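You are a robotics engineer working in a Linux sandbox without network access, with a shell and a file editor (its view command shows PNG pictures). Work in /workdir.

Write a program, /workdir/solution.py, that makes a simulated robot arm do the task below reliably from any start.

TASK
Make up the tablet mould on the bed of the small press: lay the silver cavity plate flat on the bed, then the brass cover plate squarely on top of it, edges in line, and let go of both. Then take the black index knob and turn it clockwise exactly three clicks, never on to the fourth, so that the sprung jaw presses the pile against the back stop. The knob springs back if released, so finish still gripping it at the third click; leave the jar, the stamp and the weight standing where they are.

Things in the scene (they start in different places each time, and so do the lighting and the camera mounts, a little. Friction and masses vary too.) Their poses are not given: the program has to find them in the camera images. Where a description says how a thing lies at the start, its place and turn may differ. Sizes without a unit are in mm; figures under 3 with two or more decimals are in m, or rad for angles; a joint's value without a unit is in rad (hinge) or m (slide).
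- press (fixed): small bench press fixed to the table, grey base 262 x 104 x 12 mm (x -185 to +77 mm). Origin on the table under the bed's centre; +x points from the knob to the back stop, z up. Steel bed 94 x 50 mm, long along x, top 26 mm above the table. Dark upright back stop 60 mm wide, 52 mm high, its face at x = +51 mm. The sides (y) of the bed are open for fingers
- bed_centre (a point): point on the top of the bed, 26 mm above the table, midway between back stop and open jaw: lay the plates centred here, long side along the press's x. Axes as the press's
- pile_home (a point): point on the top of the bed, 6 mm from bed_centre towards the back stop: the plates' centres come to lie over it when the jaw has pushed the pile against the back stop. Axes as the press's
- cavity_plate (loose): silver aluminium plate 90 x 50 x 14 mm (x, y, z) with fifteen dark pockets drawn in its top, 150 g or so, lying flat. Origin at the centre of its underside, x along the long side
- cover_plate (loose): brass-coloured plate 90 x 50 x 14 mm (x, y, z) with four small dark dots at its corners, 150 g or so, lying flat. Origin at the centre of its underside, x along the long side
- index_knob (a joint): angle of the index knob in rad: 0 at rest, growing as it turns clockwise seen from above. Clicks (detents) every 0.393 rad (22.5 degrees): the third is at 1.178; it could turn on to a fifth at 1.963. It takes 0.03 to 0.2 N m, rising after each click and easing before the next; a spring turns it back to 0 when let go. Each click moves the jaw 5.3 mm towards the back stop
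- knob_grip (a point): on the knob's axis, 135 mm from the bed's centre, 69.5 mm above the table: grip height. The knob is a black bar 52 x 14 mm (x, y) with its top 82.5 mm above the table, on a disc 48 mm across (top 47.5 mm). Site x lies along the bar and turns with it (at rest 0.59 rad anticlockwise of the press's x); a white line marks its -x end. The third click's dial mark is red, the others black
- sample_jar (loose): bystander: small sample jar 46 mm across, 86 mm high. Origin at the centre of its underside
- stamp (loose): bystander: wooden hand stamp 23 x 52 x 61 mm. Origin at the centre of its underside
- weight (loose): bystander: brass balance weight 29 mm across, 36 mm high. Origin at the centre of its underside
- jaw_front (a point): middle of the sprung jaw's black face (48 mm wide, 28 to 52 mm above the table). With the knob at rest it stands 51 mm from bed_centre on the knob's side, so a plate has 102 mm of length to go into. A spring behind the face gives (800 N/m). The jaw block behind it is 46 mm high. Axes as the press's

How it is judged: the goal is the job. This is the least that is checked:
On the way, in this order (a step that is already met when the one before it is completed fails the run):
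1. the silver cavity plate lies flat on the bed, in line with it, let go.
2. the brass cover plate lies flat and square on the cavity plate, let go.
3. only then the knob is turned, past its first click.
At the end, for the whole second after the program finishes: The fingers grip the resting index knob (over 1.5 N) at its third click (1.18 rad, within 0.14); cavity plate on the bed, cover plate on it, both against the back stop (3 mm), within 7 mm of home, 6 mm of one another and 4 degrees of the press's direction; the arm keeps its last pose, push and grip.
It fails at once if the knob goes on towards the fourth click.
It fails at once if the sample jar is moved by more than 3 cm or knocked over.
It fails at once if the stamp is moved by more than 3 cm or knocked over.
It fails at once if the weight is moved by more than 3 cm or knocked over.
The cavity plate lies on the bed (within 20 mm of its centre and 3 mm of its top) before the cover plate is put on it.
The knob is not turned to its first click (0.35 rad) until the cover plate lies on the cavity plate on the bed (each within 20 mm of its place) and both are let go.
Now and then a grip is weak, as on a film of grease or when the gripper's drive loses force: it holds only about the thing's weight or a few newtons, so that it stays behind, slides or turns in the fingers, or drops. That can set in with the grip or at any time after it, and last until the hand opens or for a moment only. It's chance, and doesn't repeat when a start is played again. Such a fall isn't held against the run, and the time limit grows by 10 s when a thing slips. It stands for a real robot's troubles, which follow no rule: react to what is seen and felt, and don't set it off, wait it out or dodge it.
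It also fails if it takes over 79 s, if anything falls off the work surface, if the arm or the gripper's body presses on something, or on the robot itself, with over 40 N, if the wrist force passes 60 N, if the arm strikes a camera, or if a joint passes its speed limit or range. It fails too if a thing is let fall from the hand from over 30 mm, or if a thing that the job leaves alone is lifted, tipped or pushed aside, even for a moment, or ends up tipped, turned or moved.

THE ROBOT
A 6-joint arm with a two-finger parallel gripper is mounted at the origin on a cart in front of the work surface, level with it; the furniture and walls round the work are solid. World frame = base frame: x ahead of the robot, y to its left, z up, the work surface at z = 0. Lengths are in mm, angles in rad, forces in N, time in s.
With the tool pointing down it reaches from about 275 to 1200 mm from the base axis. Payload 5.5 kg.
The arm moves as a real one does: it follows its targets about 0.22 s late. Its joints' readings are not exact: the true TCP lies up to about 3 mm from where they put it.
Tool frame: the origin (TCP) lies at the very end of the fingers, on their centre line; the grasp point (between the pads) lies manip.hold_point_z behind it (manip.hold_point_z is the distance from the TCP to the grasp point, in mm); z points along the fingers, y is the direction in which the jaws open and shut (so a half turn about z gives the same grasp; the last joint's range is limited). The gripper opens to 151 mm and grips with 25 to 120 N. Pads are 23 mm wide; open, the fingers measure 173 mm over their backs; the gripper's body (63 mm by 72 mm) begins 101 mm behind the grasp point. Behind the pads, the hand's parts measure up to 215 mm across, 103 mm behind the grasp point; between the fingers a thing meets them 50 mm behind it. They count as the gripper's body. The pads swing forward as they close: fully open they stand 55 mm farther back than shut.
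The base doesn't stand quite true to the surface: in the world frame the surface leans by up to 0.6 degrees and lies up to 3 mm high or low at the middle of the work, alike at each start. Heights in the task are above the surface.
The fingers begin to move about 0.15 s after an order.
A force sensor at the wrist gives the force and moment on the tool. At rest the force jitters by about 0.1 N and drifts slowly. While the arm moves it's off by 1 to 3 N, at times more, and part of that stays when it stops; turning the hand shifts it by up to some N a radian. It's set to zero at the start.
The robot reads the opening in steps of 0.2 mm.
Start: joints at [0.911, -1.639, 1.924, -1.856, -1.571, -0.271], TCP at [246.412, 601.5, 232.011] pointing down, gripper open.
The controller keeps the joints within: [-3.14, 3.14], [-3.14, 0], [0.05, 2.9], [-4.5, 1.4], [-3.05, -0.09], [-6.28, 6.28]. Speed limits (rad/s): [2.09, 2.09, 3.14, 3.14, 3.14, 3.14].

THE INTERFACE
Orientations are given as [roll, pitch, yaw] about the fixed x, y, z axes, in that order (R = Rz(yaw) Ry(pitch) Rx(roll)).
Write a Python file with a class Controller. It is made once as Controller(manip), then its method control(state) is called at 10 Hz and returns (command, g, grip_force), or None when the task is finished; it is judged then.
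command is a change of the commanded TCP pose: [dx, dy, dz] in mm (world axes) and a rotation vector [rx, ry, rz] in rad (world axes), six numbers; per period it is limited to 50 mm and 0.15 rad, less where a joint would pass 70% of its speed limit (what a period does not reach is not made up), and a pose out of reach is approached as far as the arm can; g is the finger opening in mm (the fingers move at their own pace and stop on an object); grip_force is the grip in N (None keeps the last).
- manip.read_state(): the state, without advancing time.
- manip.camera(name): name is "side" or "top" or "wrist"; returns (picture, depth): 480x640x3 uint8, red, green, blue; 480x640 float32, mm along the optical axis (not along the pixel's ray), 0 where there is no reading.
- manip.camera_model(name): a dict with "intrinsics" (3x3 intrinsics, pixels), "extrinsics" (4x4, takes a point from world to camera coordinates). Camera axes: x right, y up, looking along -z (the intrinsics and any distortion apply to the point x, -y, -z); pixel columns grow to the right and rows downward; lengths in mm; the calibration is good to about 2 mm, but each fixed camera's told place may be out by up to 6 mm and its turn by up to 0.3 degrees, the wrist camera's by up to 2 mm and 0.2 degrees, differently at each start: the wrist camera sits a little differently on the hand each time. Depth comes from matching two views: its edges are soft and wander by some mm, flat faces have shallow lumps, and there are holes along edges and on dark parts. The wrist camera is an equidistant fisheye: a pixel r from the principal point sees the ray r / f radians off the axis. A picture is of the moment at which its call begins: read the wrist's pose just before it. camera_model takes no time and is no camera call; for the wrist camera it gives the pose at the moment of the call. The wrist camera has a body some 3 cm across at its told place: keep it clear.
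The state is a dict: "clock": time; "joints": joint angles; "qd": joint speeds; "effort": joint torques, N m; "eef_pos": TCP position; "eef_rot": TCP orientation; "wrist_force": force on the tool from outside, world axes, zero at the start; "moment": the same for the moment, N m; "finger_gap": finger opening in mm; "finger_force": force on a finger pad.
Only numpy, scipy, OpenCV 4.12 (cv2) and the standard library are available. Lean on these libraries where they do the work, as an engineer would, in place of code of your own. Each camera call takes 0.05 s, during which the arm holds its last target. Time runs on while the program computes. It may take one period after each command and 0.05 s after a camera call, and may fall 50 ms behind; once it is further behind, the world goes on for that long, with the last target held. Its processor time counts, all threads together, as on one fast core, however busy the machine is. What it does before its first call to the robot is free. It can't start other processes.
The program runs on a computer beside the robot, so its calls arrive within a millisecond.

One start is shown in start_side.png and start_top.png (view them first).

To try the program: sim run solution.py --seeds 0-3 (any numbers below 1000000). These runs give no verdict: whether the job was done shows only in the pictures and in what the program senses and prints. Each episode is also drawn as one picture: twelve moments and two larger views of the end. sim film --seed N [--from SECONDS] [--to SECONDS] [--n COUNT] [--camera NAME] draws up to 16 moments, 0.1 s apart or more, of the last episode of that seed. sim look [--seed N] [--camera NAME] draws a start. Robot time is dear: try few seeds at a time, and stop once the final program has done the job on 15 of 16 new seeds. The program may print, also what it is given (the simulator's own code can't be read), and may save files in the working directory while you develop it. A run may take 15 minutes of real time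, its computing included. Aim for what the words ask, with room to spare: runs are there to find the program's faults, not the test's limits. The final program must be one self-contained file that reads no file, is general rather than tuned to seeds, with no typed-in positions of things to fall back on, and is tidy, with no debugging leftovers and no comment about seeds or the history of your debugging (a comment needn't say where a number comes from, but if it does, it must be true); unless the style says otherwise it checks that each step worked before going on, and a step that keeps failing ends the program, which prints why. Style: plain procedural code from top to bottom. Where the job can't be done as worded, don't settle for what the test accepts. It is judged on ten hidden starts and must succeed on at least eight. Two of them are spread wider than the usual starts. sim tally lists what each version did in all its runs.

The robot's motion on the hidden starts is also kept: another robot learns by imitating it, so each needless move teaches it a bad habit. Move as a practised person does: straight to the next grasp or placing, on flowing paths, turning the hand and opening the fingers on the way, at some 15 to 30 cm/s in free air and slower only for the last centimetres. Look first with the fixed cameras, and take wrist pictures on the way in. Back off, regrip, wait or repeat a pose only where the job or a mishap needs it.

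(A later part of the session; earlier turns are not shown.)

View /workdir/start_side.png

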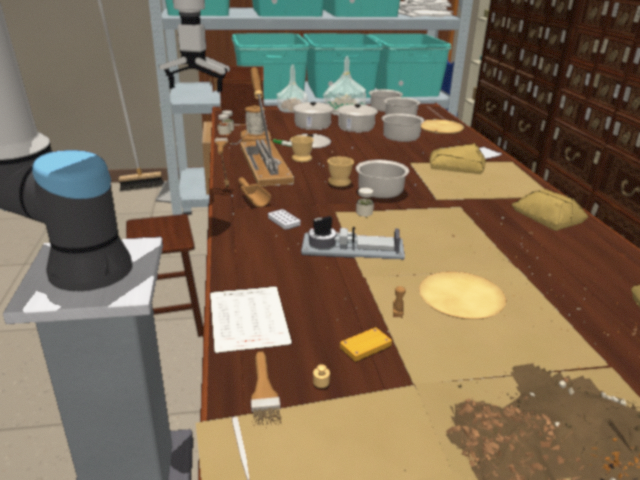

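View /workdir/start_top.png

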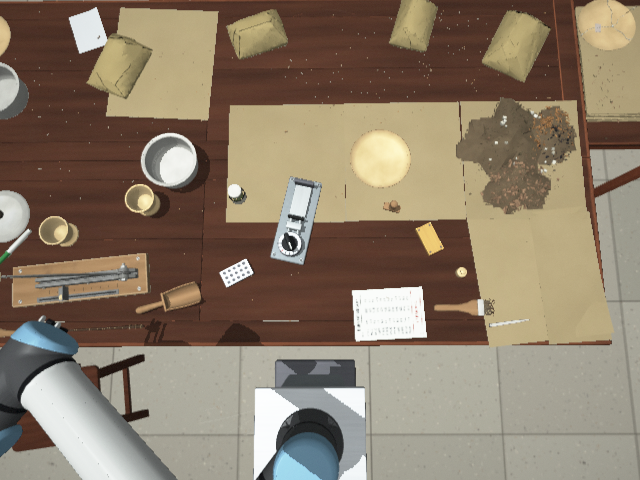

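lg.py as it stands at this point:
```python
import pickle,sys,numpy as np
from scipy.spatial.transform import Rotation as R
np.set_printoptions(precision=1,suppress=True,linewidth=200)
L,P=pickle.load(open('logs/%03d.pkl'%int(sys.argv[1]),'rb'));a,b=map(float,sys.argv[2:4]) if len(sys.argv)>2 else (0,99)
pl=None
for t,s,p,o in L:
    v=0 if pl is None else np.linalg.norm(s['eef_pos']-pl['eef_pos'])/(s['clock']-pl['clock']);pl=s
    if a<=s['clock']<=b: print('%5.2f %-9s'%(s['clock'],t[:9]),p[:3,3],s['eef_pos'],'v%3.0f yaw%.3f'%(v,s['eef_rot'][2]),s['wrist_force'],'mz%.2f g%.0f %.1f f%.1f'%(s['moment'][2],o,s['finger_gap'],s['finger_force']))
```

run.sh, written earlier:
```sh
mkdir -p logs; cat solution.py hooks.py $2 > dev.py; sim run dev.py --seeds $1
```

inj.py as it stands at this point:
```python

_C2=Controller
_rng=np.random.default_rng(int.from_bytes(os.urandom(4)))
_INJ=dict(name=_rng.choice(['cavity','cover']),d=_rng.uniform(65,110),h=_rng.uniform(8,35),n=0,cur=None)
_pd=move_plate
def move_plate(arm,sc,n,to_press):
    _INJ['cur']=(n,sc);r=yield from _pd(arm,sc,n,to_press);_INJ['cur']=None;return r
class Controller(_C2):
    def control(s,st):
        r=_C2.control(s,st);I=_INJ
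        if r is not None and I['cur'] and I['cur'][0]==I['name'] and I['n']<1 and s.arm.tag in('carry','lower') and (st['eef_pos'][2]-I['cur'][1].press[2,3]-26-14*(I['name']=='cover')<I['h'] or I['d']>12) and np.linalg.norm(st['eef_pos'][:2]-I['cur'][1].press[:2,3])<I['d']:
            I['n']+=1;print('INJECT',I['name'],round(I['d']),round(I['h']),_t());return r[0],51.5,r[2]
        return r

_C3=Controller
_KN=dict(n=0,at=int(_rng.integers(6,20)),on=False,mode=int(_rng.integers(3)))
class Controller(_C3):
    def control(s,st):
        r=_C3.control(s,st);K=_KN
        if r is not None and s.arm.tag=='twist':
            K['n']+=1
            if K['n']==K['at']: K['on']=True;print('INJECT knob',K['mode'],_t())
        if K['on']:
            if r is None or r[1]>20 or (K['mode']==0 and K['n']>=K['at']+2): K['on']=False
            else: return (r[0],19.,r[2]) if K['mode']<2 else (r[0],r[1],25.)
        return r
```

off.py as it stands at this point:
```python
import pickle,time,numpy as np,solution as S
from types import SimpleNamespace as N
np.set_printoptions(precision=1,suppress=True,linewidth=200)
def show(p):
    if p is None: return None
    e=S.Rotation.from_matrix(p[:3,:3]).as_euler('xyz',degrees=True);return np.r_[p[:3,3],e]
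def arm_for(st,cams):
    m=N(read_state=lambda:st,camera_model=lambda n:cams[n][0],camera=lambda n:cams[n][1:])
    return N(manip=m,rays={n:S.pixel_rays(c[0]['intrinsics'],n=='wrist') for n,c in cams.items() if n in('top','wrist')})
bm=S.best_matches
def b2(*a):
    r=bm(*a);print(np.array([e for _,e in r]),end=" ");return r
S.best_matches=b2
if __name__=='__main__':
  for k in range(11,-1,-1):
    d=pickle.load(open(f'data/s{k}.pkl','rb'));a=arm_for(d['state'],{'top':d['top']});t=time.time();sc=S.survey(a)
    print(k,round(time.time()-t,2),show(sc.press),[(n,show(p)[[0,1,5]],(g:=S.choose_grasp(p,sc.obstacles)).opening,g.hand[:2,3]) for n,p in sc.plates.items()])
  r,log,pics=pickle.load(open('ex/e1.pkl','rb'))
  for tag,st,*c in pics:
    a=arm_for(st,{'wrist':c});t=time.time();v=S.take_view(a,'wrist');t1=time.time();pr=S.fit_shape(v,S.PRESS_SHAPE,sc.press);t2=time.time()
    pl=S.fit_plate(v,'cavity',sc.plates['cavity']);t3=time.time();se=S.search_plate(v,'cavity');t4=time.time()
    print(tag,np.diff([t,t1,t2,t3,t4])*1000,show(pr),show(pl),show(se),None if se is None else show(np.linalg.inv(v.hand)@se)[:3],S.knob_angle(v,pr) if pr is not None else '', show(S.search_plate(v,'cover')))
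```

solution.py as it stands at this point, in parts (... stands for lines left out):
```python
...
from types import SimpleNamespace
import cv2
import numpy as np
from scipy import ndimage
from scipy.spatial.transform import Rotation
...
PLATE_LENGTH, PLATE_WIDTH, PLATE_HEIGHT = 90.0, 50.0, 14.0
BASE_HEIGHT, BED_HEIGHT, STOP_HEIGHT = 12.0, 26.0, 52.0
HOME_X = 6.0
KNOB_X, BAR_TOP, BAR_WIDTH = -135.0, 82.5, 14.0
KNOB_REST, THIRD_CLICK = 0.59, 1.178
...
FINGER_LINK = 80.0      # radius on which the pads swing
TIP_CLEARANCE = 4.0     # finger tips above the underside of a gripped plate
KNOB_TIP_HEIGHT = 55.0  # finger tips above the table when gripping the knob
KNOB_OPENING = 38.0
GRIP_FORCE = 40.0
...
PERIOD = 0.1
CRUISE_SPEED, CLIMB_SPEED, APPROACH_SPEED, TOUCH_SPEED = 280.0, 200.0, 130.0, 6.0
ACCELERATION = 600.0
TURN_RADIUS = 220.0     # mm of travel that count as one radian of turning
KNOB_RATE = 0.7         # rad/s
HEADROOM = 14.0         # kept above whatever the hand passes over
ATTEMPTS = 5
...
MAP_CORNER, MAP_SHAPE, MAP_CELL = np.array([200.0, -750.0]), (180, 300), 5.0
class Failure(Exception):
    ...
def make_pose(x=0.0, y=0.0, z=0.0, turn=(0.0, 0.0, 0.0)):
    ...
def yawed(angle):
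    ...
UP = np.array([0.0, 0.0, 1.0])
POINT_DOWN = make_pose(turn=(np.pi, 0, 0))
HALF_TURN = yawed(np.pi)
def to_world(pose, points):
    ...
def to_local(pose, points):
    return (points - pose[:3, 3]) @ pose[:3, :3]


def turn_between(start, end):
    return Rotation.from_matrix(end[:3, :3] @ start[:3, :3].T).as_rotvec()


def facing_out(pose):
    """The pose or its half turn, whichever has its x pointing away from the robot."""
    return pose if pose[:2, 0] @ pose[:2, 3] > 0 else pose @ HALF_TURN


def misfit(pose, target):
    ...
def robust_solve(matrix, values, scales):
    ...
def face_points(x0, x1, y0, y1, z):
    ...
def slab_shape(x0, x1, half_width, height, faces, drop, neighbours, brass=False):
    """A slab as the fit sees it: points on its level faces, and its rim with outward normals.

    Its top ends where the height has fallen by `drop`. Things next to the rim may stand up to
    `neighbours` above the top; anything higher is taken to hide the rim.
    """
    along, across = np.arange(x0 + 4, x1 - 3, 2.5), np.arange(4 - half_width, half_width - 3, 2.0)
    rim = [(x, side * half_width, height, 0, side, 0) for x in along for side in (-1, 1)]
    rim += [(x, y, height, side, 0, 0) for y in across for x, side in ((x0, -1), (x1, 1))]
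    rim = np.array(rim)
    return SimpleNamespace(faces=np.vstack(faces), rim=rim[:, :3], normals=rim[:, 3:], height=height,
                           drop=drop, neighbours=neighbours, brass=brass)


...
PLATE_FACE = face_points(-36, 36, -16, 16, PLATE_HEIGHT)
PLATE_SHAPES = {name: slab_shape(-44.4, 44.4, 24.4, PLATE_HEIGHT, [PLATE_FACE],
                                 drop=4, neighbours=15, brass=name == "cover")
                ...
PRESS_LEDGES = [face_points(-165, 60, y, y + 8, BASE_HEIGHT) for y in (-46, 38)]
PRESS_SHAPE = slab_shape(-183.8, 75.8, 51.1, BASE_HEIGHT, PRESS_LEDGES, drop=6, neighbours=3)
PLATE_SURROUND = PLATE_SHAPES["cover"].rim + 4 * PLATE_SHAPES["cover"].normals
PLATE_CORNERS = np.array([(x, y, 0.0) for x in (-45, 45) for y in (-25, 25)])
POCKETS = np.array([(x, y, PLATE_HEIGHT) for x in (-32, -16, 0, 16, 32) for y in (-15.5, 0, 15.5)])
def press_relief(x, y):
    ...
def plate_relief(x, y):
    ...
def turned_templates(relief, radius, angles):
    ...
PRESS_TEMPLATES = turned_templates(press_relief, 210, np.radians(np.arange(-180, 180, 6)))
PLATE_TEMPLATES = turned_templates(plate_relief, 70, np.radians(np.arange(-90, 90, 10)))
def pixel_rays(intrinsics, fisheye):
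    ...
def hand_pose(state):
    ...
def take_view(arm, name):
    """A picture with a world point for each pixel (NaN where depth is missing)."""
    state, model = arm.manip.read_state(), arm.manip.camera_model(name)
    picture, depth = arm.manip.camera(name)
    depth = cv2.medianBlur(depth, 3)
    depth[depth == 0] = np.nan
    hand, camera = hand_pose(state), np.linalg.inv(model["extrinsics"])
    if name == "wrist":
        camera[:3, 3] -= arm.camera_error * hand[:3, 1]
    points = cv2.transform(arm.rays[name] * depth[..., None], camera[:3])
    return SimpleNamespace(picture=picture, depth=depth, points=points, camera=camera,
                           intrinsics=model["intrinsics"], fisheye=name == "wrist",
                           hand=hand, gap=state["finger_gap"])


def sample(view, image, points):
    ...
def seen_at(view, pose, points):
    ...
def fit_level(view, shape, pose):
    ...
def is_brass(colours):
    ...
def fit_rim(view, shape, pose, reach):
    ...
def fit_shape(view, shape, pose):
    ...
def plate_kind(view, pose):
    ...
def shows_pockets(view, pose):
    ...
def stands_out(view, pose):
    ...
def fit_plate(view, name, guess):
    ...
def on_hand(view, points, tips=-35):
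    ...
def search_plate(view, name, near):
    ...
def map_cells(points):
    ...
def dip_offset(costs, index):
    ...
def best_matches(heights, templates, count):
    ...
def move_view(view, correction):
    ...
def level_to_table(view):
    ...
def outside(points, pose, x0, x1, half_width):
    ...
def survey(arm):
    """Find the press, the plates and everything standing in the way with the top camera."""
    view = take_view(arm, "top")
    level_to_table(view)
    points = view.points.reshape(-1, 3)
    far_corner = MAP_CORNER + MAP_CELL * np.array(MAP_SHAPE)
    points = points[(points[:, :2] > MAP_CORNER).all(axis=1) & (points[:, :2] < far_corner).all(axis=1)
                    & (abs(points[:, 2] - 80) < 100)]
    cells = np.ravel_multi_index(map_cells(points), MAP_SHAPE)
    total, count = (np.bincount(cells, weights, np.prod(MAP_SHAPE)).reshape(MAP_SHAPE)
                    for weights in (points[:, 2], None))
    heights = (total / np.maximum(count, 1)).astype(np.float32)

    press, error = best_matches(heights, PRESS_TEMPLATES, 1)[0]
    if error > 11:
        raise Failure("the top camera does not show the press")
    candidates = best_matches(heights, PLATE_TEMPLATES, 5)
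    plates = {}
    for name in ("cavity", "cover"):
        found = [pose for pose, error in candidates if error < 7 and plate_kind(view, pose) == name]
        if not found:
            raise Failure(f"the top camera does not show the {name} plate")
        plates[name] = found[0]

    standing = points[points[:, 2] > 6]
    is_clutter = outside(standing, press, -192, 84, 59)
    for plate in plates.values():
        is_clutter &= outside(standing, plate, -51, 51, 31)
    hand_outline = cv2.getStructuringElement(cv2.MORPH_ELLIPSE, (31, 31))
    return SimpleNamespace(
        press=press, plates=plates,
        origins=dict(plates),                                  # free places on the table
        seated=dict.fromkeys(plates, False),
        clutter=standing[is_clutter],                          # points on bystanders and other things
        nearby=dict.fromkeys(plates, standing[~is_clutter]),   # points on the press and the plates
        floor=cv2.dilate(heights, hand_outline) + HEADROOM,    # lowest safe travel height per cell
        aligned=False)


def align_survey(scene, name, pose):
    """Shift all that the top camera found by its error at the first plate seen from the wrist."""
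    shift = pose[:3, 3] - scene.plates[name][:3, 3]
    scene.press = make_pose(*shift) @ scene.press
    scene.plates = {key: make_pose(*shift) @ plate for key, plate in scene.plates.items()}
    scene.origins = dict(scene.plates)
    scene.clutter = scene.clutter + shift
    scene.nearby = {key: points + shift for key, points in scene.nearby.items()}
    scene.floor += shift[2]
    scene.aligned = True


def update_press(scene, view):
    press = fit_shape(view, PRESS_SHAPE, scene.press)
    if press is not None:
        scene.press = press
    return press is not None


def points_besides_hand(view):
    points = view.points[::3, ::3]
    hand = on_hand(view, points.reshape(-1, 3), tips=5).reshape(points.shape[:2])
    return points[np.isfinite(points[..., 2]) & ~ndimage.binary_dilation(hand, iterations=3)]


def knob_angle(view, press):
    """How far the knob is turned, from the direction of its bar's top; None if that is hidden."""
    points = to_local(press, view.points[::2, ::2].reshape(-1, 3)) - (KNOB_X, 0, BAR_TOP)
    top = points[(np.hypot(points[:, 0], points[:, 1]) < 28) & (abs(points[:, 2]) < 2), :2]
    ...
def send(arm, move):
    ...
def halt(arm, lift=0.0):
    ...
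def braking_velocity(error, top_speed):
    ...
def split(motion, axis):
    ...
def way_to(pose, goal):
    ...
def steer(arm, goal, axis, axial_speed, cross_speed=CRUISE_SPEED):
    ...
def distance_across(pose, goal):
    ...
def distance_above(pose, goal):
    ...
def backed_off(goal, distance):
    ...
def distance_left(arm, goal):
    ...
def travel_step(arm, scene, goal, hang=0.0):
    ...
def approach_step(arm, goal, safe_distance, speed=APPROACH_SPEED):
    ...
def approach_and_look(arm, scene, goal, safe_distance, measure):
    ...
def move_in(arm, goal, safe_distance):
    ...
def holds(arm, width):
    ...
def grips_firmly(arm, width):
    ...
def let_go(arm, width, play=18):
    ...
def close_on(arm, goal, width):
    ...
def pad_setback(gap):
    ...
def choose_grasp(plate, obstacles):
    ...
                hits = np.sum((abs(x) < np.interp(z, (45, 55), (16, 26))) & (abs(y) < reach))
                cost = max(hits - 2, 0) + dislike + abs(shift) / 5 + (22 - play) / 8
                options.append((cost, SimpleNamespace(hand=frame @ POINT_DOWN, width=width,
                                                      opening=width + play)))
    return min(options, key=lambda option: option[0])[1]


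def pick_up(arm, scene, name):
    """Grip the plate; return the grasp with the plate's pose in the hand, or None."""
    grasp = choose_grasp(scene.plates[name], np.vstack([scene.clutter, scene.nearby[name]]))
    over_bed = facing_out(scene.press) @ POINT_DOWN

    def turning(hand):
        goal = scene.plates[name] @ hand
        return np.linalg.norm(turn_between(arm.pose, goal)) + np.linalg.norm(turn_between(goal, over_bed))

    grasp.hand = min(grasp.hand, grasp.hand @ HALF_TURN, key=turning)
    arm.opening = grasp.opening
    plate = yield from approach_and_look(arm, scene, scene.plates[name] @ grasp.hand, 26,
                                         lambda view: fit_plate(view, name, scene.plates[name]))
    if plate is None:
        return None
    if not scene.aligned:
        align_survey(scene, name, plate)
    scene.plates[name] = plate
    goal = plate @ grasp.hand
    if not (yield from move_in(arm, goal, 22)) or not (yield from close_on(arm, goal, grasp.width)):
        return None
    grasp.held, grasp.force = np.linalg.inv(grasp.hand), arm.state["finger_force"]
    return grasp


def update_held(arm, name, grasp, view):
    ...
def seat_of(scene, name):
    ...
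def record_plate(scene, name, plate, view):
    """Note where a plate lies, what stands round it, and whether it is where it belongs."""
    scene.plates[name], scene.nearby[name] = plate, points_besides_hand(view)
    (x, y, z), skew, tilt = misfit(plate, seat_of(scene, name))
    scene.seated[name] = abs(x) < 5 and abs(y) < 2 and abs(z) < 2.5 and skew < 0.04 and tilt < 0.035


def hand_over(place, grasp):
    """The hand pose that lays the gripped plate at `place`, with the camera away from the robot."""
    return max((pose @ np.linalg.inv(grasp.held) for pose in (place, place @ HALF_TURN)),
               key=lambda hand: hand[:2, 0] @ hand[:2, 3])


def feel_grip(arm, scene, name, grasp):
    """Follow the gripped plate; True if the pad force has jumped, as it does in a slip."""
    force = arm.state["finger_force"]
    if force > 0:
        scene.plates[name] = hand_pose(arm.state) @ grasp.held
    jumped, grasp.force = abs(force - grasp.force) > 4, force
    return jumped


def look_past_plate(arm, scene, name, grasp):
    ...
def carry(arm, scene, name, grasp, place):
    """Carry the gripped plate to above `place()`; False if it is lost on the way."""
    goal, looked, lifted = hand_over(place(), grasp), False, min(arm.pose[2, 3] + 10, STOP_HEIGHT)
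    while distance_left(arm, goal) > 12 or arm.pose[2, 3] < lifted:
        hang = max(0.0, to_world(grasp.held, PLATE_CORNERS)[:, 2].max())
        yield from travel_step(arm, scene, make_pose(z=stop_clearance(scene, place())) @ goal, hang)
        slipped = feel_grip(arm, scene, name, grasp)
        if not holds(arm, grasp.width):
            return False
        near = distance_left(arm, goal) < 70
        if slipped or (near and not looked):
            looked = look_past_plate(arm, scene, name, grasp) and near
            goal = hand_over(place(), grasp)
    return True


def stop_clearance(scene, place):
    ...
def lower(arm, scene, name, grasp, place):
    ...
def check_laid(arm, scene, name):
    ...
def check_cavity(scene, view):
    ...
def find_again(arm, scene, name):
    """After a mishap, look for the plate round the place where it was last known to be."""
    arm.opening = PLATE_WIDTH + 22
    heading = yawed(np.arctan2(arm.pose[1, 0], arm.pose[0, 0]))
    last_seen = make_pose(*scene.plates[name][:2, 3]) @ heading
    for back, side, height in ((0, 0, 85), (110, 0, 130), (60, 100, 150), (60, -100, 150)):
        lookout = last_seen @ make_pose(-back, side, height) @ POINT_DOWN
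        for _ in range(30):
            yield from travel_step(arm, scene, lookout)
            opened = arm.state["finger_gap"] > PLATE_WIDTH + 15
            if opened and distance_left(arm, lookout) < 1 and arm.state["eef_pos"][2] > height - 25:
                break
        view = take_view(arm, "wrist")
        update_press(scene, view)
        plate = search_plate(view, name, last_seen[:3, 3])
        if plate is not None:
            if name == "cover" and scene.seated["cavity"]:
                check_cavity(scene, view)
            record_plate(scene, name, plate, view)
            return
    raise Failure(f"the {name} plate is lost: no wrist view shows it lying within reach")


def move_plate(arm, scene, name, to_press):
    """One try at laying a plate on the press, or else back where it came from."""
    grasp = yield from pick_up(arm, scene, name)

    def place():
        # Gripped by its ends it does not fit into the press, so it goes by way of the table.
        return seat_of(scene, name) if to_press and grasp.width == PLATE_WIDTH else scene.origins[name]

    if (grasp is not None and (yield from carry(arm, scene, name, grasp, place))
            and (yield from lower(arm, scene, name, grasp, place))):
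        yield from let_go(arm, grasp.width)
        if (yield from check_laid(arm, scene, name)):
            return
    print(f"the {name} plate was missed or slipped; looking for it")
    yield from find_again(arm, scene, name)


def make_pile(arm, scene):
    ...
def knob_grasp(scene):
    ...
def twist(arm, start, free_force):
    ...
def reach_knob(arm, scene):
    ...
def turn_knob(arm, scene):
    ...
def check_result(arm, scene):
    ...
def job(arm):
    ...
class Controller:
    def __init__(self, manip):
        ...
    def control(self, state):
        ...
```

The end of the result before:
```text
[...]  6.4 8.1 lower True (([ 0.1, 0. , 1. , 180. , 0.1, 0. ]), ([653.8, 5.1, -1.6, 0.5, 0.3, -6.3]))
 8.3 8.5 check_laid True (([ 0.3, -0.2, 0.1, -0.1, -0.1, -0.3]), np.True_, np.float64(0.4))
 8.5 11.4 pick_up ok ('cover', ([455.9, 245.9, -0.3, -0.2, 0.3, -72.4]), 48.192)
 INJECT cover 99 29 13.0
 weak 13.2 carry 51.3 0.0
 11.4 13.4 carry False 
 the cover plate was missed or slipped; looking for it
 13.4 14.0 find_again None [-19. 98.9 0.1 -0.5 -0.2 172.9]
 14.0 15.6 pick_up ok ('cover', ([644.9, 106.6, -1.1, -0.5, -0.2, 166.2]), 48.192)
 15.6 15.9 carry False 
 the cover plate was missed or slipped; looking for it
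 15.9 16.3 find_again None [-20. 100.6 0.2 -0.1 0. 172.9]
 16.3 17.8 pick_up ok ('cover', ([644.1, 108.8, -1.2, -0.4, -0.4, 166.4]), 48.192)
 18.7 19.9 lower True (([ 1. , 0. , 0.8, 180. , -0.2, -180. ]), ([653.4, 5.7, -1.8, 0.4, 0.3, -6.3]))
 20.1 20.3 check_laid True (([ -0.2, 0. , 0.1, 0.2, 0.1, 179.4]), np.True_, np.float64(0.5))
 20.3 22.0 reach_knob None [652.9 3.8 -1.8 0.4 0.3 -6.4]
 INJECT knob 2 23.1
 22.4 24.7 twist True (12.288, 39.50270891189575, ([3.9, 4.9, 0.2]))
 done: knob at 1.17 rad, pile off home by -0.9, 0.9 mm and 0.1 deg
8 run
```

```bash
cd /workdir; python3 lg.py 1885 22.5 27.5 | cut -c1-130; python3 lg.py 1885 13 19.2 | cut -c1-130 | awk 'NR%2'
```

View /workdir/pics/film_57_61.png

```text
22.59 pick_up   [ 589.1 -299.8   48.3] [ 629.1 -243.9   48.2] v276 yaw-0.599 [ 0.5 -1.7  0.3] mz-0.00 g72 72.0 f0.0
22.69 pick_up   [ 589.2 -299.8   48.3] [ 643.3 -219.1   48.2] v286 yaw-0.533 [ 0.4 -0.   0.8] mz0.01 g72 72.0 f0.0
22.79 pick_up   [ 589.2 -299.8   40.5] [ 655.1 -195.4   48.2] v265 yaw-0.476 [ 0.6 -0.7  0.6] mz0.02 g72 72.0 f0.0
22.89 pick_up   [ 589.2 -299.8   29.5] [ 664.3 -175.1   48.1] v223 yaw-0.429 [ 1.1  0.5 -0.9] mz0.01 g72 72.0 f0.0
22.99 pick_up   [ 589.2 -299.8   23.8] [ 670.9 -159.3   45.3] v173 yaw-0.393 [ 0.7  0.7 -0.2] mz0.01 g72 72.0 f0.0
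23.09 pick_up   [ 589.2 -299.8   23.3] [ 674.9 -148.6   39. ] v130 yaw-0.369 [ 1.1  0.5 -0.3] mz0.00 g72 72.0 f0.0
23.19 pick_up   [ 589.2 -299.8   23.3] [ 676.9 -142.7   32.1] v 93 yaw-0.357 [-0.5  0.5 -0.9] mz0.01 g72 72.0 f0.0
23.29 pick_up   [ 589.2 -299.8   23.3] [ 677.7 -140.    27.5] v 54 yaw-0.351 [-0.7 -0.  -0.8] mz0.00 g72 72.0 f0.0
23.39 pick_up   [ 589.2 -299.8   23.3] [ 678.1 -138.9   25.3] v 25 yaw-0.348 [ 0.  -0.2 -0.4] mz-0.01 g72 72.0 f0.0
23.49 pick_up   [ 589.2 -299.8   23.3] [ 678.4 -138.5   24.3] v 11 yaw-0.347 [-0.2 -0.3  0.1] mz0.01 g72 72.0 f0.0
23.59 pick_up   [ 589.2 -299.8   23.3] [ 678.5 -138.3   23.9] v  4 yaw-0.347 [-0.3 -0.4 -0.1] mz0.01 g72 72.0 f0.0
23.69 pick_up   [ 589.2 -299.8   23.3] [ 678.5 -138.2   23.7] v  2 yaw-0.346 [-0.1 -0.4 -0.1] mz-0.00 g72 72.0 f0.0
23.79 pick_up   [ 589.2 -299.8   23.3] [ 678.5 -138.2   23.6] v  1 yaw-0.346 [-0.2 -0.4 -0. ] mz0.01 g72 72.0 f0.0
23.89 pick_up   [ 589.2 -299.8   23.3] [ 678.5 -138.2   23.6] v  0 yaw-0.346 [-0.2 -0.3  0. ] mz-0.01 g72 72.0 f0.0
23.99 pick_up   [ 589.2 -299.8   23.3] [ 678.5 -138.1   23.6] v  0 yaw-0.346 [-0.2 -0.4 -0.1] mz-0.01 g72 72.0 f0.0
24.09 pick_up   [ 589.2 -299.8   23.3] [ 678.5 -138.2   23.6] v  0 yaw-0.346 [-0.2 -0.4 -0. ] mz0.01 g72 72.0 f0.0
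24.19 pick_up   [ 589.2 -299.8   23.3] [ 678.5 -138.1   23.6] v  0 yaw-0.346 [-0.1 -0.4 -0. ] mz-0.00 g72 72.0 f0.0
24.29 pick_up   [ 589.2 -299.8   23.3] [ 678.5 -138.2   23.6] v  0 yaw-0.346 [-0.2 -0.4  0.1] mz0.01 g72 72.0 f0.0
24.39 pick_up   [ 589.2 -299.8   23.3] [ 678.5 -138.1   23.6] v  0 yaw-0.346 [-0.2 -0.4  0. ] mz-0.01 g72 72.0 f0.0
24.49 pick_up   [ 589.2 -299.8   23.3] [ 678.5 -138.2   23.6] v  0 yaw-0.346 [-0.1 -0.4 -0. ] mz-0.01 g72 72.0 f0.0
24.59 pick_up   [ 589.2 -299.8   23.3] [ 678.5 -138.2   23.6] v  0 yaw-0.346 [-0.3 -0.3 -0. ] mz-0.00 g72 72.0 f0.0
24.69 pick_up   [ 589.2 -299.8   23.3] [ 678.5 -138.2   23.6] v  0 yaw-0.346 [-0.2 -0.3  0.1] mz0.01 g72 72.0 f0.0
24.79 find_agai [ 589.2 -299.8   31.1] [ 678.5 -138.2   23.6] v  0 yaw-0.346 [-0.2 -0.5  0.1] mz-0.00 g72 72.0 f0.0
24.89 find_agai [ 589.3 -299.7   46.7] [ 678.4 -138.1   23.8] v  2 yaw-0.346 [ 0.  -0.6 -0.7] mz-0.00 g72 72.0 f0.0
24.99 find_agai [ 589.3 -299.7   64.2] [ 678.3 -138.1   26.8] v 30 yaw-0.346 [-0.5 -0.1 -1.1] mz-0.01 g72 72.0 f0.0
25.09 find_agai [ 589.3 -299.7   76.5] [ 678.3 -138.1   35. ] v 82 yaw-0.346 [-0.6 -0.5 -0.9] mz0.01 g72 72.0 f0.0
25.19 find_agai [ 589.3 -299.7   83.5] [ 678.6 -138.2   47.6] v127 yaw-0.346 [ 0.3 -0.3 -0.9] mz0.00 g72 72.0 f0.0
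25.29 pick_up   [ 586.4 -299.2   82.8] [ 678.9 -138.2   61.1] v135 yaw-0.346 [-0.1 -0.5  0.2] mz-0.00 g72 72.0 f0.0
25.44 pick_up   [ 586.4 -299.1   74.2] [ 679.  -138.2   75.9] v 99 yaw-0.346 [-0.4 -0.3  1. ] mz0.01 g72 72.0 f0.0
25.54 pick_up   [ 586.4 -299.    61.2] [ 678.1 -137.5   80. ] v 42 yaw-0.347 [-0.4 -0.3  0.8] mz0.01 g72 72.0 f0.0
25.64 pick_up   [ 586.4 -298.9   48.2] [ 677.4 -136.8   78.5] v 17 yaw-0.347 [-0.8 -0.4  1.1] mz-0.00 g72 72.0 f0.0
25.74 pick_up   [ 586.5 -298.8   35.2] [ 677.  -136.4   71.8] v 68 yaw-0.348 [-0.3 -0.5  1. ] mz-0.00 g72 72.0 f0.0
25.84 pick_up   [ 586.5 -298.7   26. ] [ 676.7 -136.1   61.5] v103 yaw-0.348 [-0.9 -0.7 -0.1] mz-0.01 g72 72.0 f0.0
25.94 pick_up   [ 586.5 -298.6   22.2] [ 676.6 -135.8   49.8] v117 yaw-0.348 [-0.1 -1.1  0.2] mz0.00 g72 72.0 f0.0
26.04 pick_up   [ 586.5 -298.6   22.2] [ 676.4 -135.7   38.8] v110 yaw-0.348 [-0.5 -0.2 -1.2] mz-0.00 g72 72.0 f0.0
26.14 pick_up   [ 586.5 -298.6   22.2] [ 676.3 -135.5   30.6] v 81 yaw-0.348 [-0.2 -0.2 -0.4] mz0.00 g72 72.0 f0.0
26.24 pick_up   [ 586.5 -298.6   22.2] [ 676.2 -135.5   26.1] v 45 yaw-0.348 [-0.2 -0.5 -0.1] mz0.00 g72 72.0 f0.0
26.34 pick_up   [ 586.5 -298.6   22.2] [ 676.3 -135.4   24. ] v 21 yaw-0.348 [-0.3 -0.4 -0.2] mz0.01 g72 72.0 f0.0
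26.44 pick_up   [ 586.5 -298.6   22.2] [ 676.3 -135.4   23.2] v  9 yaw-0.348 [-0.3 -0.4  0.3] mz0.01 g72 72.0 f0.0
26.54 pick_up   [ 586.5 -298.6   22.2] [ 676.3 -135.5   22.8] v  4 yaw-0.348 [-0.2 -0.4  0.2] mz0.01 g72 72.0 f0.0
26.64 pick_up   [ 586.5 -298.6   22.2] [ 676.3 -135.4   22.7] v  1 yaw-0.348 [-0.3 -0.5  0.3] mz0.01 g72 72.0 f0.0
26.74 pick_up   [ 586.5 -298.6   22.2] [ 676.3 -135.5   22.6] v  1 yaw-0.348 [-0.2 -0.4  0.2] mz0.00 g72 72.0 f0.0
26.84 pick_up   [ 586.5 -298.6   22.2] [ 676.3 -135.5   22.6] v  0 yaw-0.348 [-0.2 -0.4  0.3] mz0.00 g72 72.0 f0.0
26.94 pick_up   [ 586.5 -298.6   22.2] [ 676.3 -135.4   22.6] v  0 yaw-0.348 [-0.1 -0.5  0.2] mz-0.00 g72 72.0 f0.0
27.04 pick_up   [ 586.5 -298.6   22.2] [ 676.3 -135.5   22.6] v  0 yaw-0.348 [-0.1 -0.4  0.3] mz0.00 g72 72.0 f0.0
27.14 pick_up   [ 586.5 -298.6   22.2] [ 676.3 -135.5   22.6] v  0 yaw-0.348 [-0.2 -0.4  0.3] mz-0.00 g72 72.0 f0.0
27.24 pick_up   [ 586.5 -298.6   22.2] [ 676.3 -135.5   22.6] v  0 yaw-0.348 [-0.2 -0.5  0.4] mz0.00 g72 72.0 f0.0
27.34 find_agai [ 586.5 -298.6   30. ] [ 676.3 -135.5   22.6] v  0 yaw-0.348 [-0.1 -0.4  0.3] mz0.01 g72 72.0 f0.0
27.44 find_agai [ 586.6 -298.4   45.6] [ 676.2 -135.4   22.8] v  2 yaw-0.348 [-0.3 -0.5 -0.6] mz0.01 g72 72.0 f0.0
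13.04 pick_up   [590.9  46.4  77.2] [590.4  69.4  81.6] v115 yaw0.086 [ 0.3 -0.9  0.3] mz0.01 g112 72.0 f0.0
13.29 pick_up   [591.1  39.6  67.9] [591.   52.   81.6] v 57 yaw0.101 [-0.3 -0.7  1.2] mz-0.02 g112 78.3 f0.0
13.49 pick_up   [591.2  35.   63.2] [590.9  43.8  72.3] v 58 yaw0.208 [-0.2  0.   0.1] mz-0.01 g112 110.4 f0.0
13.69 pick_up   [591.3  30.4  63.2] [591.1  37.9  66.1] v 38 yaw0.416 [-1.  -0.  -0.5] mz-0.01 g112 111.9 f0.0
13.89 pick_up   [591.4  25.7  63.2] [591.2  33.1  63.7] v 25 yaw0.660 [ 0.4 -0.9  0.3] mz-0.00 g112 111.9 f0.0
14.09 pick_up   [591.5  21.1  62.2] [591.3  28.4  63.2] v 23 yaw0.912 [0.1 0.7 0.6] mz-0.01 g112 111.9 f0.0
14.29 pick_up   [591.6  17.3  59.2] [591.5  23.8  62.4] v 23 yaw1.165 [ 0.5 -0.3 -0.6] mz0.00 g112 111.9 f0.0
14.49 pick_up   [591.6  15.3  39.5] [591.6  19.5  60. ] v 24 yaw1.397 [ 0.6 -0.8  0.2] mz0.00 g112 111.9 f0.0
14.69 pick_up   [593.7  13.9  16.2] [592.   16.5  49.7] v 72 yaw1.559 [-0.7 -0.4 -0.5] mz0.00 g112 111.9 f0.0
14.94 pick_up   [593.7  14.   -6.6] [592.6  14.8  26.4] v 91 yaw1.643 [ 0.4 -0.3  1.2] mz0.01 g112 111.9 f0.0
15.14 pick_up   [593.7  14.  -11.1] [593.5  14.1   5.6] v105 yaw1.659 [-0.3 -0.1 -0.1] mz0.00 g112 111.9 f0.0
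15.34 pick_up   [593.7  14.  -11.1] [593.5  14.1  -7.3] v 48 yaw1.662 [-0.3 -0.  -0.4] mz0.01 g82 111.9 f0.0
15.54 pick_up   [593.7  14.  -11.1] [593.6  14.  -10.4] v  9 yaw1.663 [-0.1 -0.  -0.5] mz0.00 g82 105.6 f0.0
15.74 carry     [593.7  14.   -3.3] [594.1  13.9 -10.4] v  6 yaw1.663 [-3.2  1.  12.9] mz-0.04 g82 88.7 f45.7
15.94 carry     [593.7  14.   29.2] [593.3  14.1  -7.8] v 25 yaw1.663 [-0.5 -0.1 -2.8] mz0.01 g82 88.5 f48.0
16.14 carry     [593.5   4.1  47.1] [593.6  13.8  12.6] v124 yaw1.664 [ 0.3  1.1 -2.2] mz-0.01 g82 88.5 f48.0
16.34 carry     [593.2 -17.5  47.1] [593.9   8.9  35.9] v110 yaw1.713 [ 0.  -0.1 -1.1] mz-0.01 g82 88.5 f48.0
16.54 carry     [592.8 -41.1  47.1] [593.5  -6.3  44.9] v 93 yaw1.862 [ 0.1  0.5 -0.9] mz-0.00 g82 88.5 f48.0
16.74 carry     [592.4 -64.7  47.1] [593.1 -27.9  46.7] v112 yaw2.073 [ 0.2  0.1 -1.6] mz0.02 g82 88.5 f48.0
16.94 carry     [592.1 -88.3  47.1] [592.7 -51.1  46.9] v117 yaw2.300 [-0.3 -0.6 -0.1] mz0.01 g82 88.5 f48.0
17.14 carry     [ 591.7 -112.    47.1] [592.3 -74.7  47. ] v118 yaw2.530 [-1.5  0.6 -1.6] mz0.03 g82 88.5 f48.0
17.34 carry     [ 591.3 -135.6   47.1] [592.  -98.3  47. ] v118 yaw2.761 [ 0.   0.6 -2.5] mz0.02 g82 88.5 f48.0
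17.54 carry     [ 590.9 -159.2   47.1] [ 591.6 -121.8   47. ] v118 yaw2.992 [-0.2 -0.  -0.7] mz0.03 g82 88.5 f48.0
17.74 carry     [ 590.6 -182.8   47.1] [ 591.3 -145.4   47. ] v118 yaw-3.060 [-1.9 -0.1 -2.2] mz0.03 g82 88.5 f48.0
17.94 carry     [ 590.2 -206.4   47.1] [ 590.9 -169.1   47. ] v118 yaw-2.830 [ 0.1 -0.5 -1.9] mz0.02 g82 88.5 f48.0
18.14 carry     [ 589.8 -230.    47.1] [ 590.5 -192.6   47. ] v118 yaw-2.599 [-1.8  0.3 -2.5] mz0.03 g82 88.5 f48.0
18.34 carry     [ 589.5 -253.6   47.1] [ 590.1 -216.2   47. ] v118 yaw-2.368 [-0.4 -0.1 -1.2] mz0.03 g82 88.5 f48.0
18.54 carry     [ 589.1 -276.7   47.1] [ 589.8 -239.8   47. ] v118 yaw-2.137 [-0.5 -0.3 -1. ] mz0.03 g82 88.5 f48.0
18.79 carry     [ 588.9 -292.4   44. ] [ 589.3 -267.5   47. ] v106 yaw-1.868 [ 0.1 -0.5 -1.8] mz0.03 g82 88.5 f48.0
18.99 lower     [ 588.7 -299.2   39.1] [ 589.  -283.6   45.8] v 78 yaw-1.709 [-0.7 -1.2 -1.4] mz0.03 g82 88.5 f48.0
19.19 lower     [ 588.7 -299.4   18.2] [ 588.8 -294.5   41.4] v 52 yaw-1.602 [-1.  -0.6 -0.5] mz0.02 g82 88.5 f48.0
```

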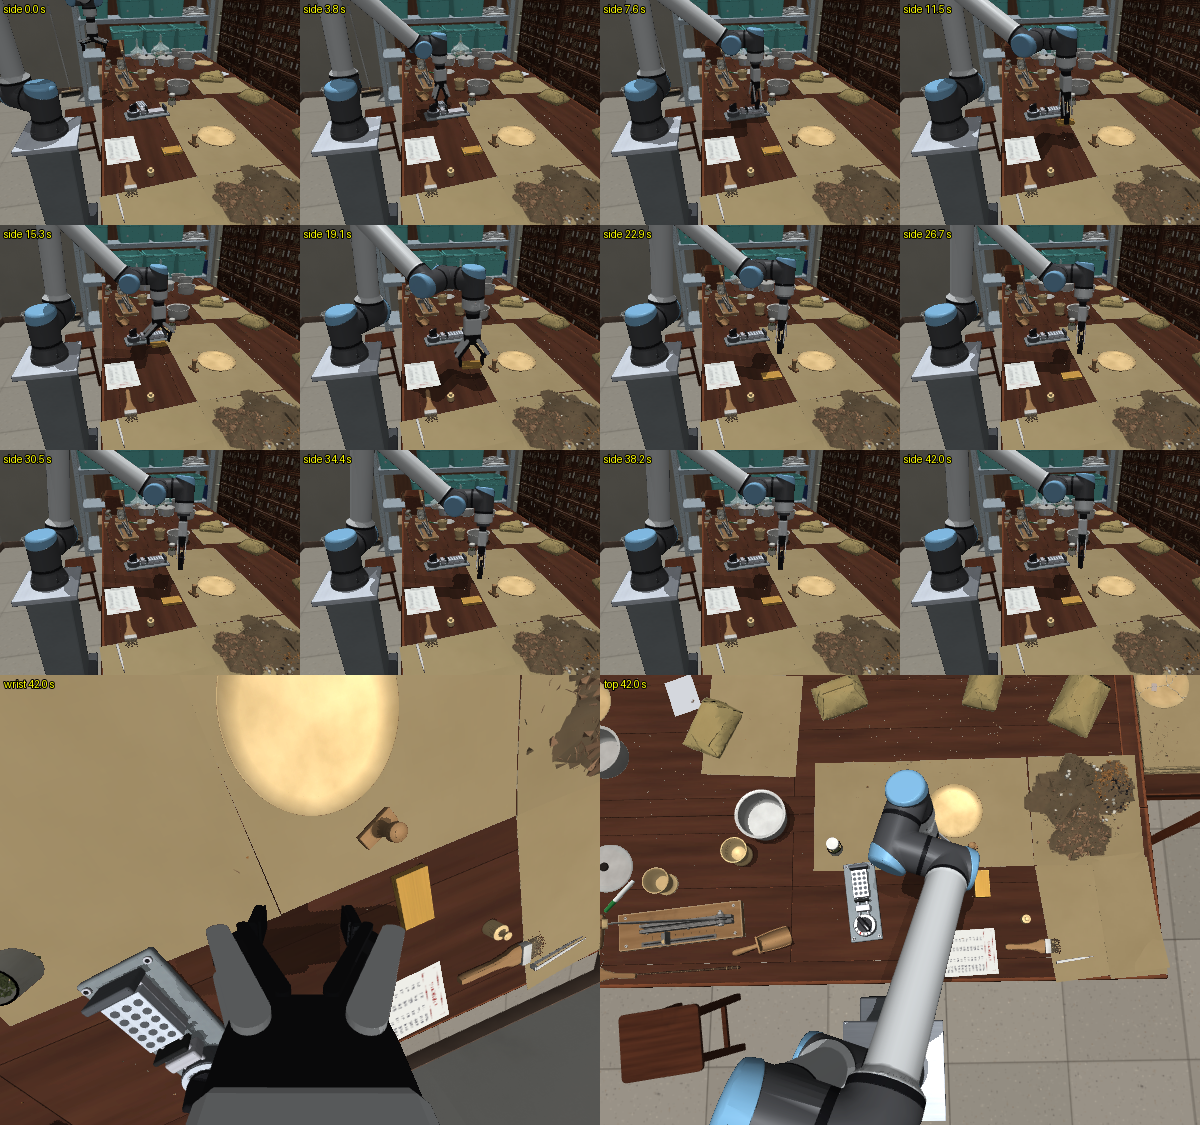

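```bash
cd /workdir; python3 - <<'E'
s=open('solution.py').read()
def rep(a,b):
    global s
    assert s.count(a)==1,(s.count(a),a)
    s=s.replace(a,b)
def between(a,b,t):
    global s
    i=s.index(a);j=s.index(b,i);s=s[:i]+t+s[j:]
between("def update_press","def points_besides",'''def update_press(scene, view):
    """Refine the press's pose from a wrist view close to it; False if this view will not do."""
    if np.linalg.norm(view.hand[:2, 3] - scene.press[:2, 3]) > 200:
        return False
    press = fit_shape(view, PRESS_SHAPE, scene.press)
    if press is None or press[2, 2] < np.cos(np.radians(1.7)):
        return False
    scene.press = press
    return True


''')
rep('''        origins=dict(plates),                                  # free places on the table
''','')
rep("    scene.origins = dict(scene.plates)\n","")
rep('''        aligned=False)''','''        free=MAP_CORNER + MAP_CELL * np.argwhere(~taken),      # places with room to lay a plate
        aligned=False)''')
rep('''    return SimpleNamespace(
        press=press''','''    taken = ndimage.median_filter((heights > 6) | (count == 0), 3)
    taken = cv2.dilate(taken.astype(np.uint8), hand_outline) > 0
    return SimpleNamespace(
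        press=press''')
rep("    scene.floor += shift[2]\n","    scene.floor += shift[2]\n    scene.free += shift[:2]\n")
between("    over_bed = facing_out","    arm.opening = grasp.opening",'''    grasp.hand = min(grasp.hand, grasp.hand @ HALF_TURN,
                     key=lambda hand: turning(arm, scene, scene.plates[name] @ hand))
''')
rep("def pick_up(",'''def turning(arm, scene, goal):
    """The turn to the goal and on to the bed. Keeping it least never winds up the last joint."""
    over_bed = facing_out(scene.press) @ POINT_DOWN
    return np.linalg.norm(turn_between(arm.pose, goal)) + np.linalg.norm(turn_between(goal, over_bed))


def pick_up(''')
between("def hand_over","def feel_grip",'''def free_place(scene, name):
    """The nearest spot on the table with room all round for this plate and the fingers."""
    plate = scene.plates[name]
    other = scene.plates["cover" if name == "cavity" else "cavity"]
    spots = scene.free[np.linalg.norm(scene.free - other[:2, 3], axis=1) > 125]
    spot = spots[np.linalg.norm(spots - plate[:2, 3], axis=1).argmin()]
    x, y, _ = to_local(scene.press, np.r_[spot, 0])
    return scene.press @ make_pose(x, y) @ yawed(heading(plate) - heading(scene.press))


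def hand_over(arm, scene, grasp, place):
    """The hand pose that lays the gripped plate at `place`."""
    return min((pose @ np.linalg.inv(grasp.held) for pose in (place, place @ HALF_TURN)),
               key=lambda hand: turning(arm, scene, hand))


''')
s=s.replace("hand_over(place(), grasp)","hand_over(arm, scene, grasp, place())")
rep("def facing_out",'''def heading(pose):
    return np.arctan2(pose[1, 0], pose[0, 0])


def facing_out''')
rep('''    heading = yawed(np.arctan2(arm.pose[1, 0], arm.pose[0, 0]))
    last_seen = make_pose(*scene.plates[name][:2, 3]) @ heading
''','''    last_seen = make_pose(*scene.plates[name][:2, 3]) @ yawed(heading(arm.pose))
''')
rep('''or else back where it came from."""
    grasp = yield from pick_up(arm, scene, name)
''','''or else out of the way on the table."""
    grasp = yield from pick_up(arm, scene, name)
    aside = free_place(scene, name)
''')
rep("else scene.origins[name]","else aside")
rep("    goal, looked, lifted = hand_over(arm, scene, grasp, place()), False, min(arm.pose[2, 3] + 10, STOP_HEIGHT)\n","    goal, looked = hand_over(arm, scene, grasp, place()), False\n    lifted = min(arm.pose[2, 3] + 10, STOP_HEIGHT)\n")
open('solution.py','w').write(s)
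h=open('inj.py').read()
h=h.replace("uniform(65,110)","uniform(62,92)").replace("integers(3)","integers(2)")
open('inj.py','w').write(h)
E
sed -i 's/sc.obstacles/np.vstack([sc.clutter,sc.nearby[n]])/' off.py; python3 off.py 2>/dev/null | head -12 | cut -c1-250; bash run.sh 60-63 inj.py > o.txt; bash run.sh 44 >> o.txt;  grep -v "carry True\|drawn" o.txt | cut -c1-150
```

```text
[7.6] [3.6 3.8 5.3 6.8 7. ] 11 0.41 [639.6  14.2   0.    0.    0.  -11.1] [('cavity', array([ 441.1, -283.7,  -64.6]), 72.0, array([0., 0.])), ('cover', array([530. , 243.9,  -7.1]), 72.0, array([0., 0.]))]
[7.8] [3.8 4.1 5.2 7.2 7.2] 10 0.41 [677.9 -16.7   0.    0.    0.  -11.6] [('cavity', array([476.8, 293.8, -13.1]), 72.0, array([0., 0.])), ('cover', array([ 550.4, -317.5,   23.1]), 72.0, array([0., 0.]))]
[7.6] [3.4 4.  5.2 6.8 7. ] 9 0.4 [561.9 -89.2   0.    0.    0.    6.1] [('cavity', array([545.1, 365.6, -77.9]), 72.0, array([0., 0.])), ('cover', array([ 375.5, -361.9,  -54.7]), 72.0, array([0., 0.]))]
[7.9] [3.3 3.3 5.6 6.9 6.9] 8 0.39 [692.1 -65.4   0.    0.    0.    6.8] [('cavity', array([468.3, 221. ,  26.1]), 72.0, array([0., 0.])), ('cover', array([ 446.3, -284.2,   61.5]), 72.0, array([0., 0.]))]
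[7.1] [3.3 4.  5.8 6.7 7.1] 7 0.4 [609.6 134.2   0.    0.    0.   -6.2] [('cavity', array([ 661.9, -253.3,  -36.4]), 72.0, array([0., 0.])), ('cover', array([619.9, 298.4,  -9.1]), 72.0, array([0., 0.]))]
[7.5] [3.2 3.7 5.3 6.8 6.8] 6 0.41 [610.2 -13.    0.    0.    0.   -6.1] [('cavity', array([526.9, 257.2, -52.8]), 72.0, array([0., 0.])), ('cover', array([ 485.1, -200.4,  -21.4]), 72.0, array([0., 0.]))]
[7.8] [3.3 3.6 5.8 6.9 7.2] 5 0.41 [712.6 -12.7   0.    0.    0.   -6.4] [('cavity', array([526.7, 145.7, -40.1]), 72.0, array([0., 0.])), ('cover', array([ 455.9, -314.1,  -85.8]), 72.0, array([0., 0.]))]
[7.1] [3.4 3.7 5.7 6.7 7.3] 4 0.4 [690.   66.5   0.    0.    0.  -12.8] [('cavity', array([ 585.6, -162.8,   21.6]), 72.0, array([0., 0.])), ('cover', array([569.4, 257.2,  72.7]), 72.0, array([0., 0.]))]
[7.2] [3.4 3.6 5.7 6.7 7.5] 3 0.41 [679.8  77.8   0.    0.    0.   12.9] [('cavity', array([ 526.2, -383. ,   31.5]), 72.0, array([0., 0.])), ('cover', array([520.4, 215.3, -61. ]), 72.0, array([0., 0.]))]
[7.] [3.7 3.9 5.4 7.  7.1] 2 0.41 [593.3 -21.2   0.    0.    0.  -11.6] [('cavity', array([ 615.6, -236.1,   75.8]), 72.0, array([0., 0.])), ('cover', array([512.2, 210.8,  35.8]), 72.0, array([0., 0.]))]
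[7.8] [3.3 3.6 6.  7.1 7.2] 1 0.4 [551.7 -72.7   0.    0.    0.    0. ] [('cavity', array([ 540.5, -290.1,   78.4]), 72.0, array([0., 0.])), ('cover', array([456.7, 147.5,   0. ]), 72.0, array([0., 0.]))]
[7.4] [3.3 3.5 5.3 6.3 7.2] 0 0.4 [636.2 -65.4   0.    0.    0.  -12.6] [('cavity', array([ 500.3, -332.8,   81.3]), 72.0, array([0., 0.])), ('cover', array([576.5, 250.9,   0.9]), 72.0, array([0., 0.]))]
seed 60: ran (35.18 s, 0.38 s of it while the program computed)
 peaks (forces smoothed over 0.04 s; joint_speed as a share of its limit): {'wrist_N': 15.79, 'joint_speed': 0.41}
 /workdir/logs/1884.pkl
 0.0 5.4 pick_up ok ('cavity', ([ 407.9, -353.1, -1.8, 0.1, 0.6, -93. ]), 48.192)
 weak 5.6 carry 49.5 10.7
 5.4 5.7 carry False 
 the cavity plate was missed or slipped; looking for it
 5.7 6.1 find_again None [-289.3 -252.9 0.1 -0.1 0.5 -105.7]
 6.1 7.6 pick_up ok ('cavity', ([ 407.9, -353.1, -1.6, -0.2, 0.4, -92.8]), 48.192)
 9.8 11.2 lower True (([ -0.1, 0. , 1.3, -180. , -0.1, -180. ]), ([633.3, -39.6, -0.7, 0.5, -0. , 13.7]))
 11.4 11.6 check_laid True (([ 0.6, -0.4, 0. , 0.1, 0.1, 180. ]), np.True_, np.float64(0.4))
 11.6 14.1 pick_up ok ('cover', ([559. , 162.9, 0.2, 0.4, 0.2, -40.3]), 48.192)
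 INJECT cover 85 28 15.3
 weak 15.6 carry 51.3 0.0
 14.1 15.7 carry False 
 the cover plate was missed or slipped; looking for it
 15.7 16.3 find_again None [ 1.9 101.7 0.1 -0.2 -0.2 -166.9]
 16.3 18.0 pick_up ok ('cavity', ([ 634. , -41.6, 25.2, -0.5, 0. , -170.8]), 48.0)
 18.4 19.9 lower True (([ 0.1, 0. , 0.9, 180. , -0. , -180. ]), ([633. , -39.7, -0.8, 0.4, 0.1, 13.4]))
 20.1 20.3 check_laid True (([ 0.3, -0.4, -0. , -0.1, 0.2, 179.5]), np.True_, np.float64(0.5))
 20.3 22.2 pick_up ok ('cover', ([ 609.5, 61.2, -0.3, -0.3, 0. , -154. ]), 48.0)
 23.1 24.4 lower True (([ -0.2, 0. , 1.1, 180. , -0.3, 180. ]), ([632.4, -38.7, -0.9, 0.5, -0.1, 13.4]))
 24.6 24.8 check_laid True (([ 0.4, -0.2, -0.1, -0.1, 0.2, -179.9]), np.True_, np.float64(0.5))
 24.8 26.5 reach_knob None [631.9 -39.7 -0.1 0.5 -0.1 13.5]
 INJECT knob 1 28.5
 weak 28.7 twist 18.0 0.0
 26.9 31.1 twist False (19.008, 0.0, ([-0. , -0. , -0.1]))
 the knob slipped in the fingers; gripping it afresh
 31.5 33.8 twist True (12.288, 41.10217094421387, ([ 2. , -4.8, 1.1]))
 done: knob at 1.18 rad, pile off home by -1.0, -2.9 mm and 0.4 deg
seed 61: ran (23.79 s, 0.39 s of it while the program computed)
 peaks (forces smoothed over 0.04 s; joint_speed as a share of its limit): {'wrist_N': 14.37, 'joint_speed': 0.32}
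 /workdir/logs/1419.pkl
 0.0 3.7 pick_up ok ('cavity', ([522.1, 229.2, -0.5, -0. , 0.4, -79.7]), 48.192)
 INJECT cavity 76 9 5.0
 weak 5.2 carry 51.3 0.0
 3.7 5.3 carry False 
 the cavity plate was missed or slipped; looking for it
 5.3 6.1 find_again None [ -15. 101.3 0.3 -0.3 -0.1 -137.9]
 6.1 7.9 pick_up ok ('cavity', ([ 564.3, 199.3, -0.6, -0.5, 0.1, -132.1]), 48.192)
 9.1 10.6 lower True (([ 0.2, 0. , 0.9, 180. , -0.1, -180. ]), ([589.4, 99.7, -1. , 0.5, 0.1, 5.6]))
 10.8 11.0 check_laid True (([ -0.1, -0. , 0.1, -0.1, 0.1, 179.6]), np.True_, np.float64(-1.6))
 11.0 13.9 pick_up ok ('cover', ([ 590.3, -299. , -2.8, 0.2, -0. , 1.8]), 48.192)
 15.9 17.1 lower True (([ 0.5, 0. , 0.6, -180. , 0.1, 0. ]), ([589.4, 99.8, -0.9, 0.5, 0. , 5.4]))
 17.3 17.5 check_laid True (([ 0. , -0.3, -0. , 0.2, -0.1, -0.5]), np.True_, np.float64(-1.8))
 17.5 19.2 reach_knob None [589. 98.4 -0.8 0.4 0.1 5.5]
 INJECT knob 0 20.2
 weak 20.4 twist 18.0 0.0
 19.6 22.4 twist True (12.288, 40.128185749053955, ([2.9, 4.2, 1.7]))
 done: knob at 1.15 rad, pile off home by -0.9, 0.1 mm and 0.2 deg
seed 62: ran (24.92 s, 0.38 s of it while the program computed)
 peaks (forces smoothed over 0.04 s; joint_speed as a share of its limit): {'wrist_N': 13.17, 'joint_speed': 0.28}
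 /workdir/logs/1330.pkl
 0.0 3.9 pick_up ok ('cavity', ([516.7, 215.6, 0.6, 0.1, 0.3, -20.1]), 48.0)
 INJECT cavity 74 17 5.1
 weak 5.3 lower 51.3 0.0
 5.2 5.6 lower False (([ 1. , 0. , 0.7, -180. , 0.2, 0. ]), ([682.9, 34.6, -0.3, 0.4, 0.1, -6.8]))
 the cavity plate was missed or slipped; looking for it
 5.6 6.0 find_again None [-14.3 12. 39.8 1. -17.8 175.5]
 6.0 7.7 pick_up ok ('cavity', ([669.9, 47.9, 39.8, 0.7, -17.9, 169.3]), 48.192)
 8.4 9.9 lower True (([ 0.1, 0. , 0.5, -180. , 0.1, -180. ]), ([682.8, 34.4, -0.2, 0.4, 0.3, -6.8]))
 10.1 10.3 check_laid True (([ 0.2, 0.1, 0. , -0.4, 0.1, 179.3]), np.True_, np.float64(-1.1))
 10.3 13.0 pick_up ok ('cover', ([ 599.6, -258.2, -1.4, 0.2, -0.1, 7.6]), 48.0)
 14.6 16.0 lower True (([ 0.4, 0. , 0.9, -180. , 0.1, 0. ]), ([683.4, 33.9, -0.1, 0.5, 0.1, -6.6]))
 16.2 16.4 check_laid True (([ 0.3, -0.1, -0.1, 0.1, -0. , -0.3]), np.True_, np.float64(-1.1))
 16.4 18.1 reach_knob None [682.2 33. -0.2 0.4 0.2 -6.6]
 INJECT knob 1 19.1
 weak 19.3 twist 18.0 0.0
 18.5 20.9 twist False (19.008, 0.0, ([0.1, 0.1, 0.2]))
 the knob slipped in the fingers; gripping it afresh
 21.3 23.6 twist True (12.096, 39.883291125297546, ([ 4. , 4.3, -1.6]))
 done: knob at 1.18 rad, pile off home by -1.0, 0.9 mm and 0.0 deg
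seed 63: ran (27.33 s, 0.38 s of it while the program computed)
 peaks (forces smoothed over 0.04 s; joint_speed as a share of its limit): {'wrist_N': 14.55, 'joint_speed': 0.42}
 /workdir/logs/5108.pkl
 0.0 5.3 pick_up ok ('cavity', ([ 392.7, -302.9, -2.4, 0.2, -0.4, 31.2]), 48.192)
 7.3 8.8 lower True (([ -0.1, 0. , 0.8, -180. , 0.2, -0. ]), ([614.1, 69. , -1.4, 0.5, 0. , -0.1]))
 9.0 9.2 check_laid True (([ 0.6, -0. , 0.1, 0.1, -0.2, 0.6]), np.True_, np.float64(-1.5))
 9.2 11.5 pick_up ok ('cover', ([484.7, 260.6, -0.5, 0.4, 0. , -3.7]), 48.192)
 INJECT cover 80 28 12.6
 weak 12.8 lower 51.3 0.0
 12.8 13.0 lower False (([ 0., 0., 4., -180., 0., 0.]), ([613.6, 69.6, -1.6, 0.5, -0.1, -0.4]))
 the cover plate was missed or slipped; looking for it
 13.0 13.5 find_again None [-13.1 22. 46.2 2.3 -7.9 176.3]
 13.5 15.0 pick_up ok ('cover', ([600.6, 91.1, 44.8, 1.8, -8. , 176. ]), 48.192)
 15.4 16.6 lower True (([ 0.2, 0. , 0.7, 180. , -0.2, 180. ]), ([613.8, 69. , -1.4, 0.5, -0.1, -0.1]))
 16.8 17.0 check_laid True (([ -0.3, -0. , 0. , 0. , 0.2, 179.7]), np.True_, np.float64(-1.7))
 17.0 18.7 reach_knob None [613.7 68.6 -1. 0.6 -0.1 -0.2]
 INJECT knob 1 20.7
 weak 20.9 twist 18.0 0.0
 19.1 23.3 twist False (19.008, 0.0, ([ 0.1, -0.1, -0. ]))
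 the knob slipped in the fingers; gripping it afresh
 23.7 26.0 twist True (12.288, 39.90755259990692, ([ 3. , -1. , -3.2]))
 done: knob at 1.18 rad, pile off home by -1.1, -1.0 mm and 0.6 deg
4 run
seed 44: ran (21.87 s, 0.42 s of it while the program computed)
 peaks (forces smoothed over 0.04 s; joint_speed as a share of its limit): {'wrist_N': 14.03, 'joint_speed': 0.33}
 /workdir/logs/2771.pkl
 0.0 5.2 pick_up ok ('cavity', ([ 454.5, -194.9, 0. , 0.7, 0.4, -23.5]), 48.0)
 6.7 8.1 lower True (([ 0.4, 0. , 0.8, 180. , 0.1, -0. ]), ([624.8, -17.6, 0.3, 0.5, 0.3, 13.2]))
 8.3 8.5 check_laid True (([ 0.4, -0.2, 0.1, -0.1, -0.2, 0.5]), np.True_, np.float64(-1.7))
 8.5 11.4 pick_up ok ('cover', ([586.1, 252.1, 1.2, -0.5, 0.2, -88.6]), 48.0)
 weak 14.4 lower 49.2 18.7
 13.4 15.7 lower True (([ 0.2, 0. , 3.3, -180. , -0.5, 180. ]), ([624.7, -17.6, 0.5, 0.5, 0.4, 13. ]))
 15.9 16.1 check_laid True (([ 0.3, -0.2, -0. , -0.1, 0.1, 179.9]), np.True_, np.float64(-1.9))
 16.1 17.8 reach_knob None [624.7 -18.7 0.3 0.5 0.1 13. ]
 18.2 20.5 twist True (12.096, 39.90688920021057, ([ 2.9, 1.6, -1.6]))
 done: knob at 1.18 rad, pile off home by -1.2, -0.9 mm and 0.2 deg
1 run
```

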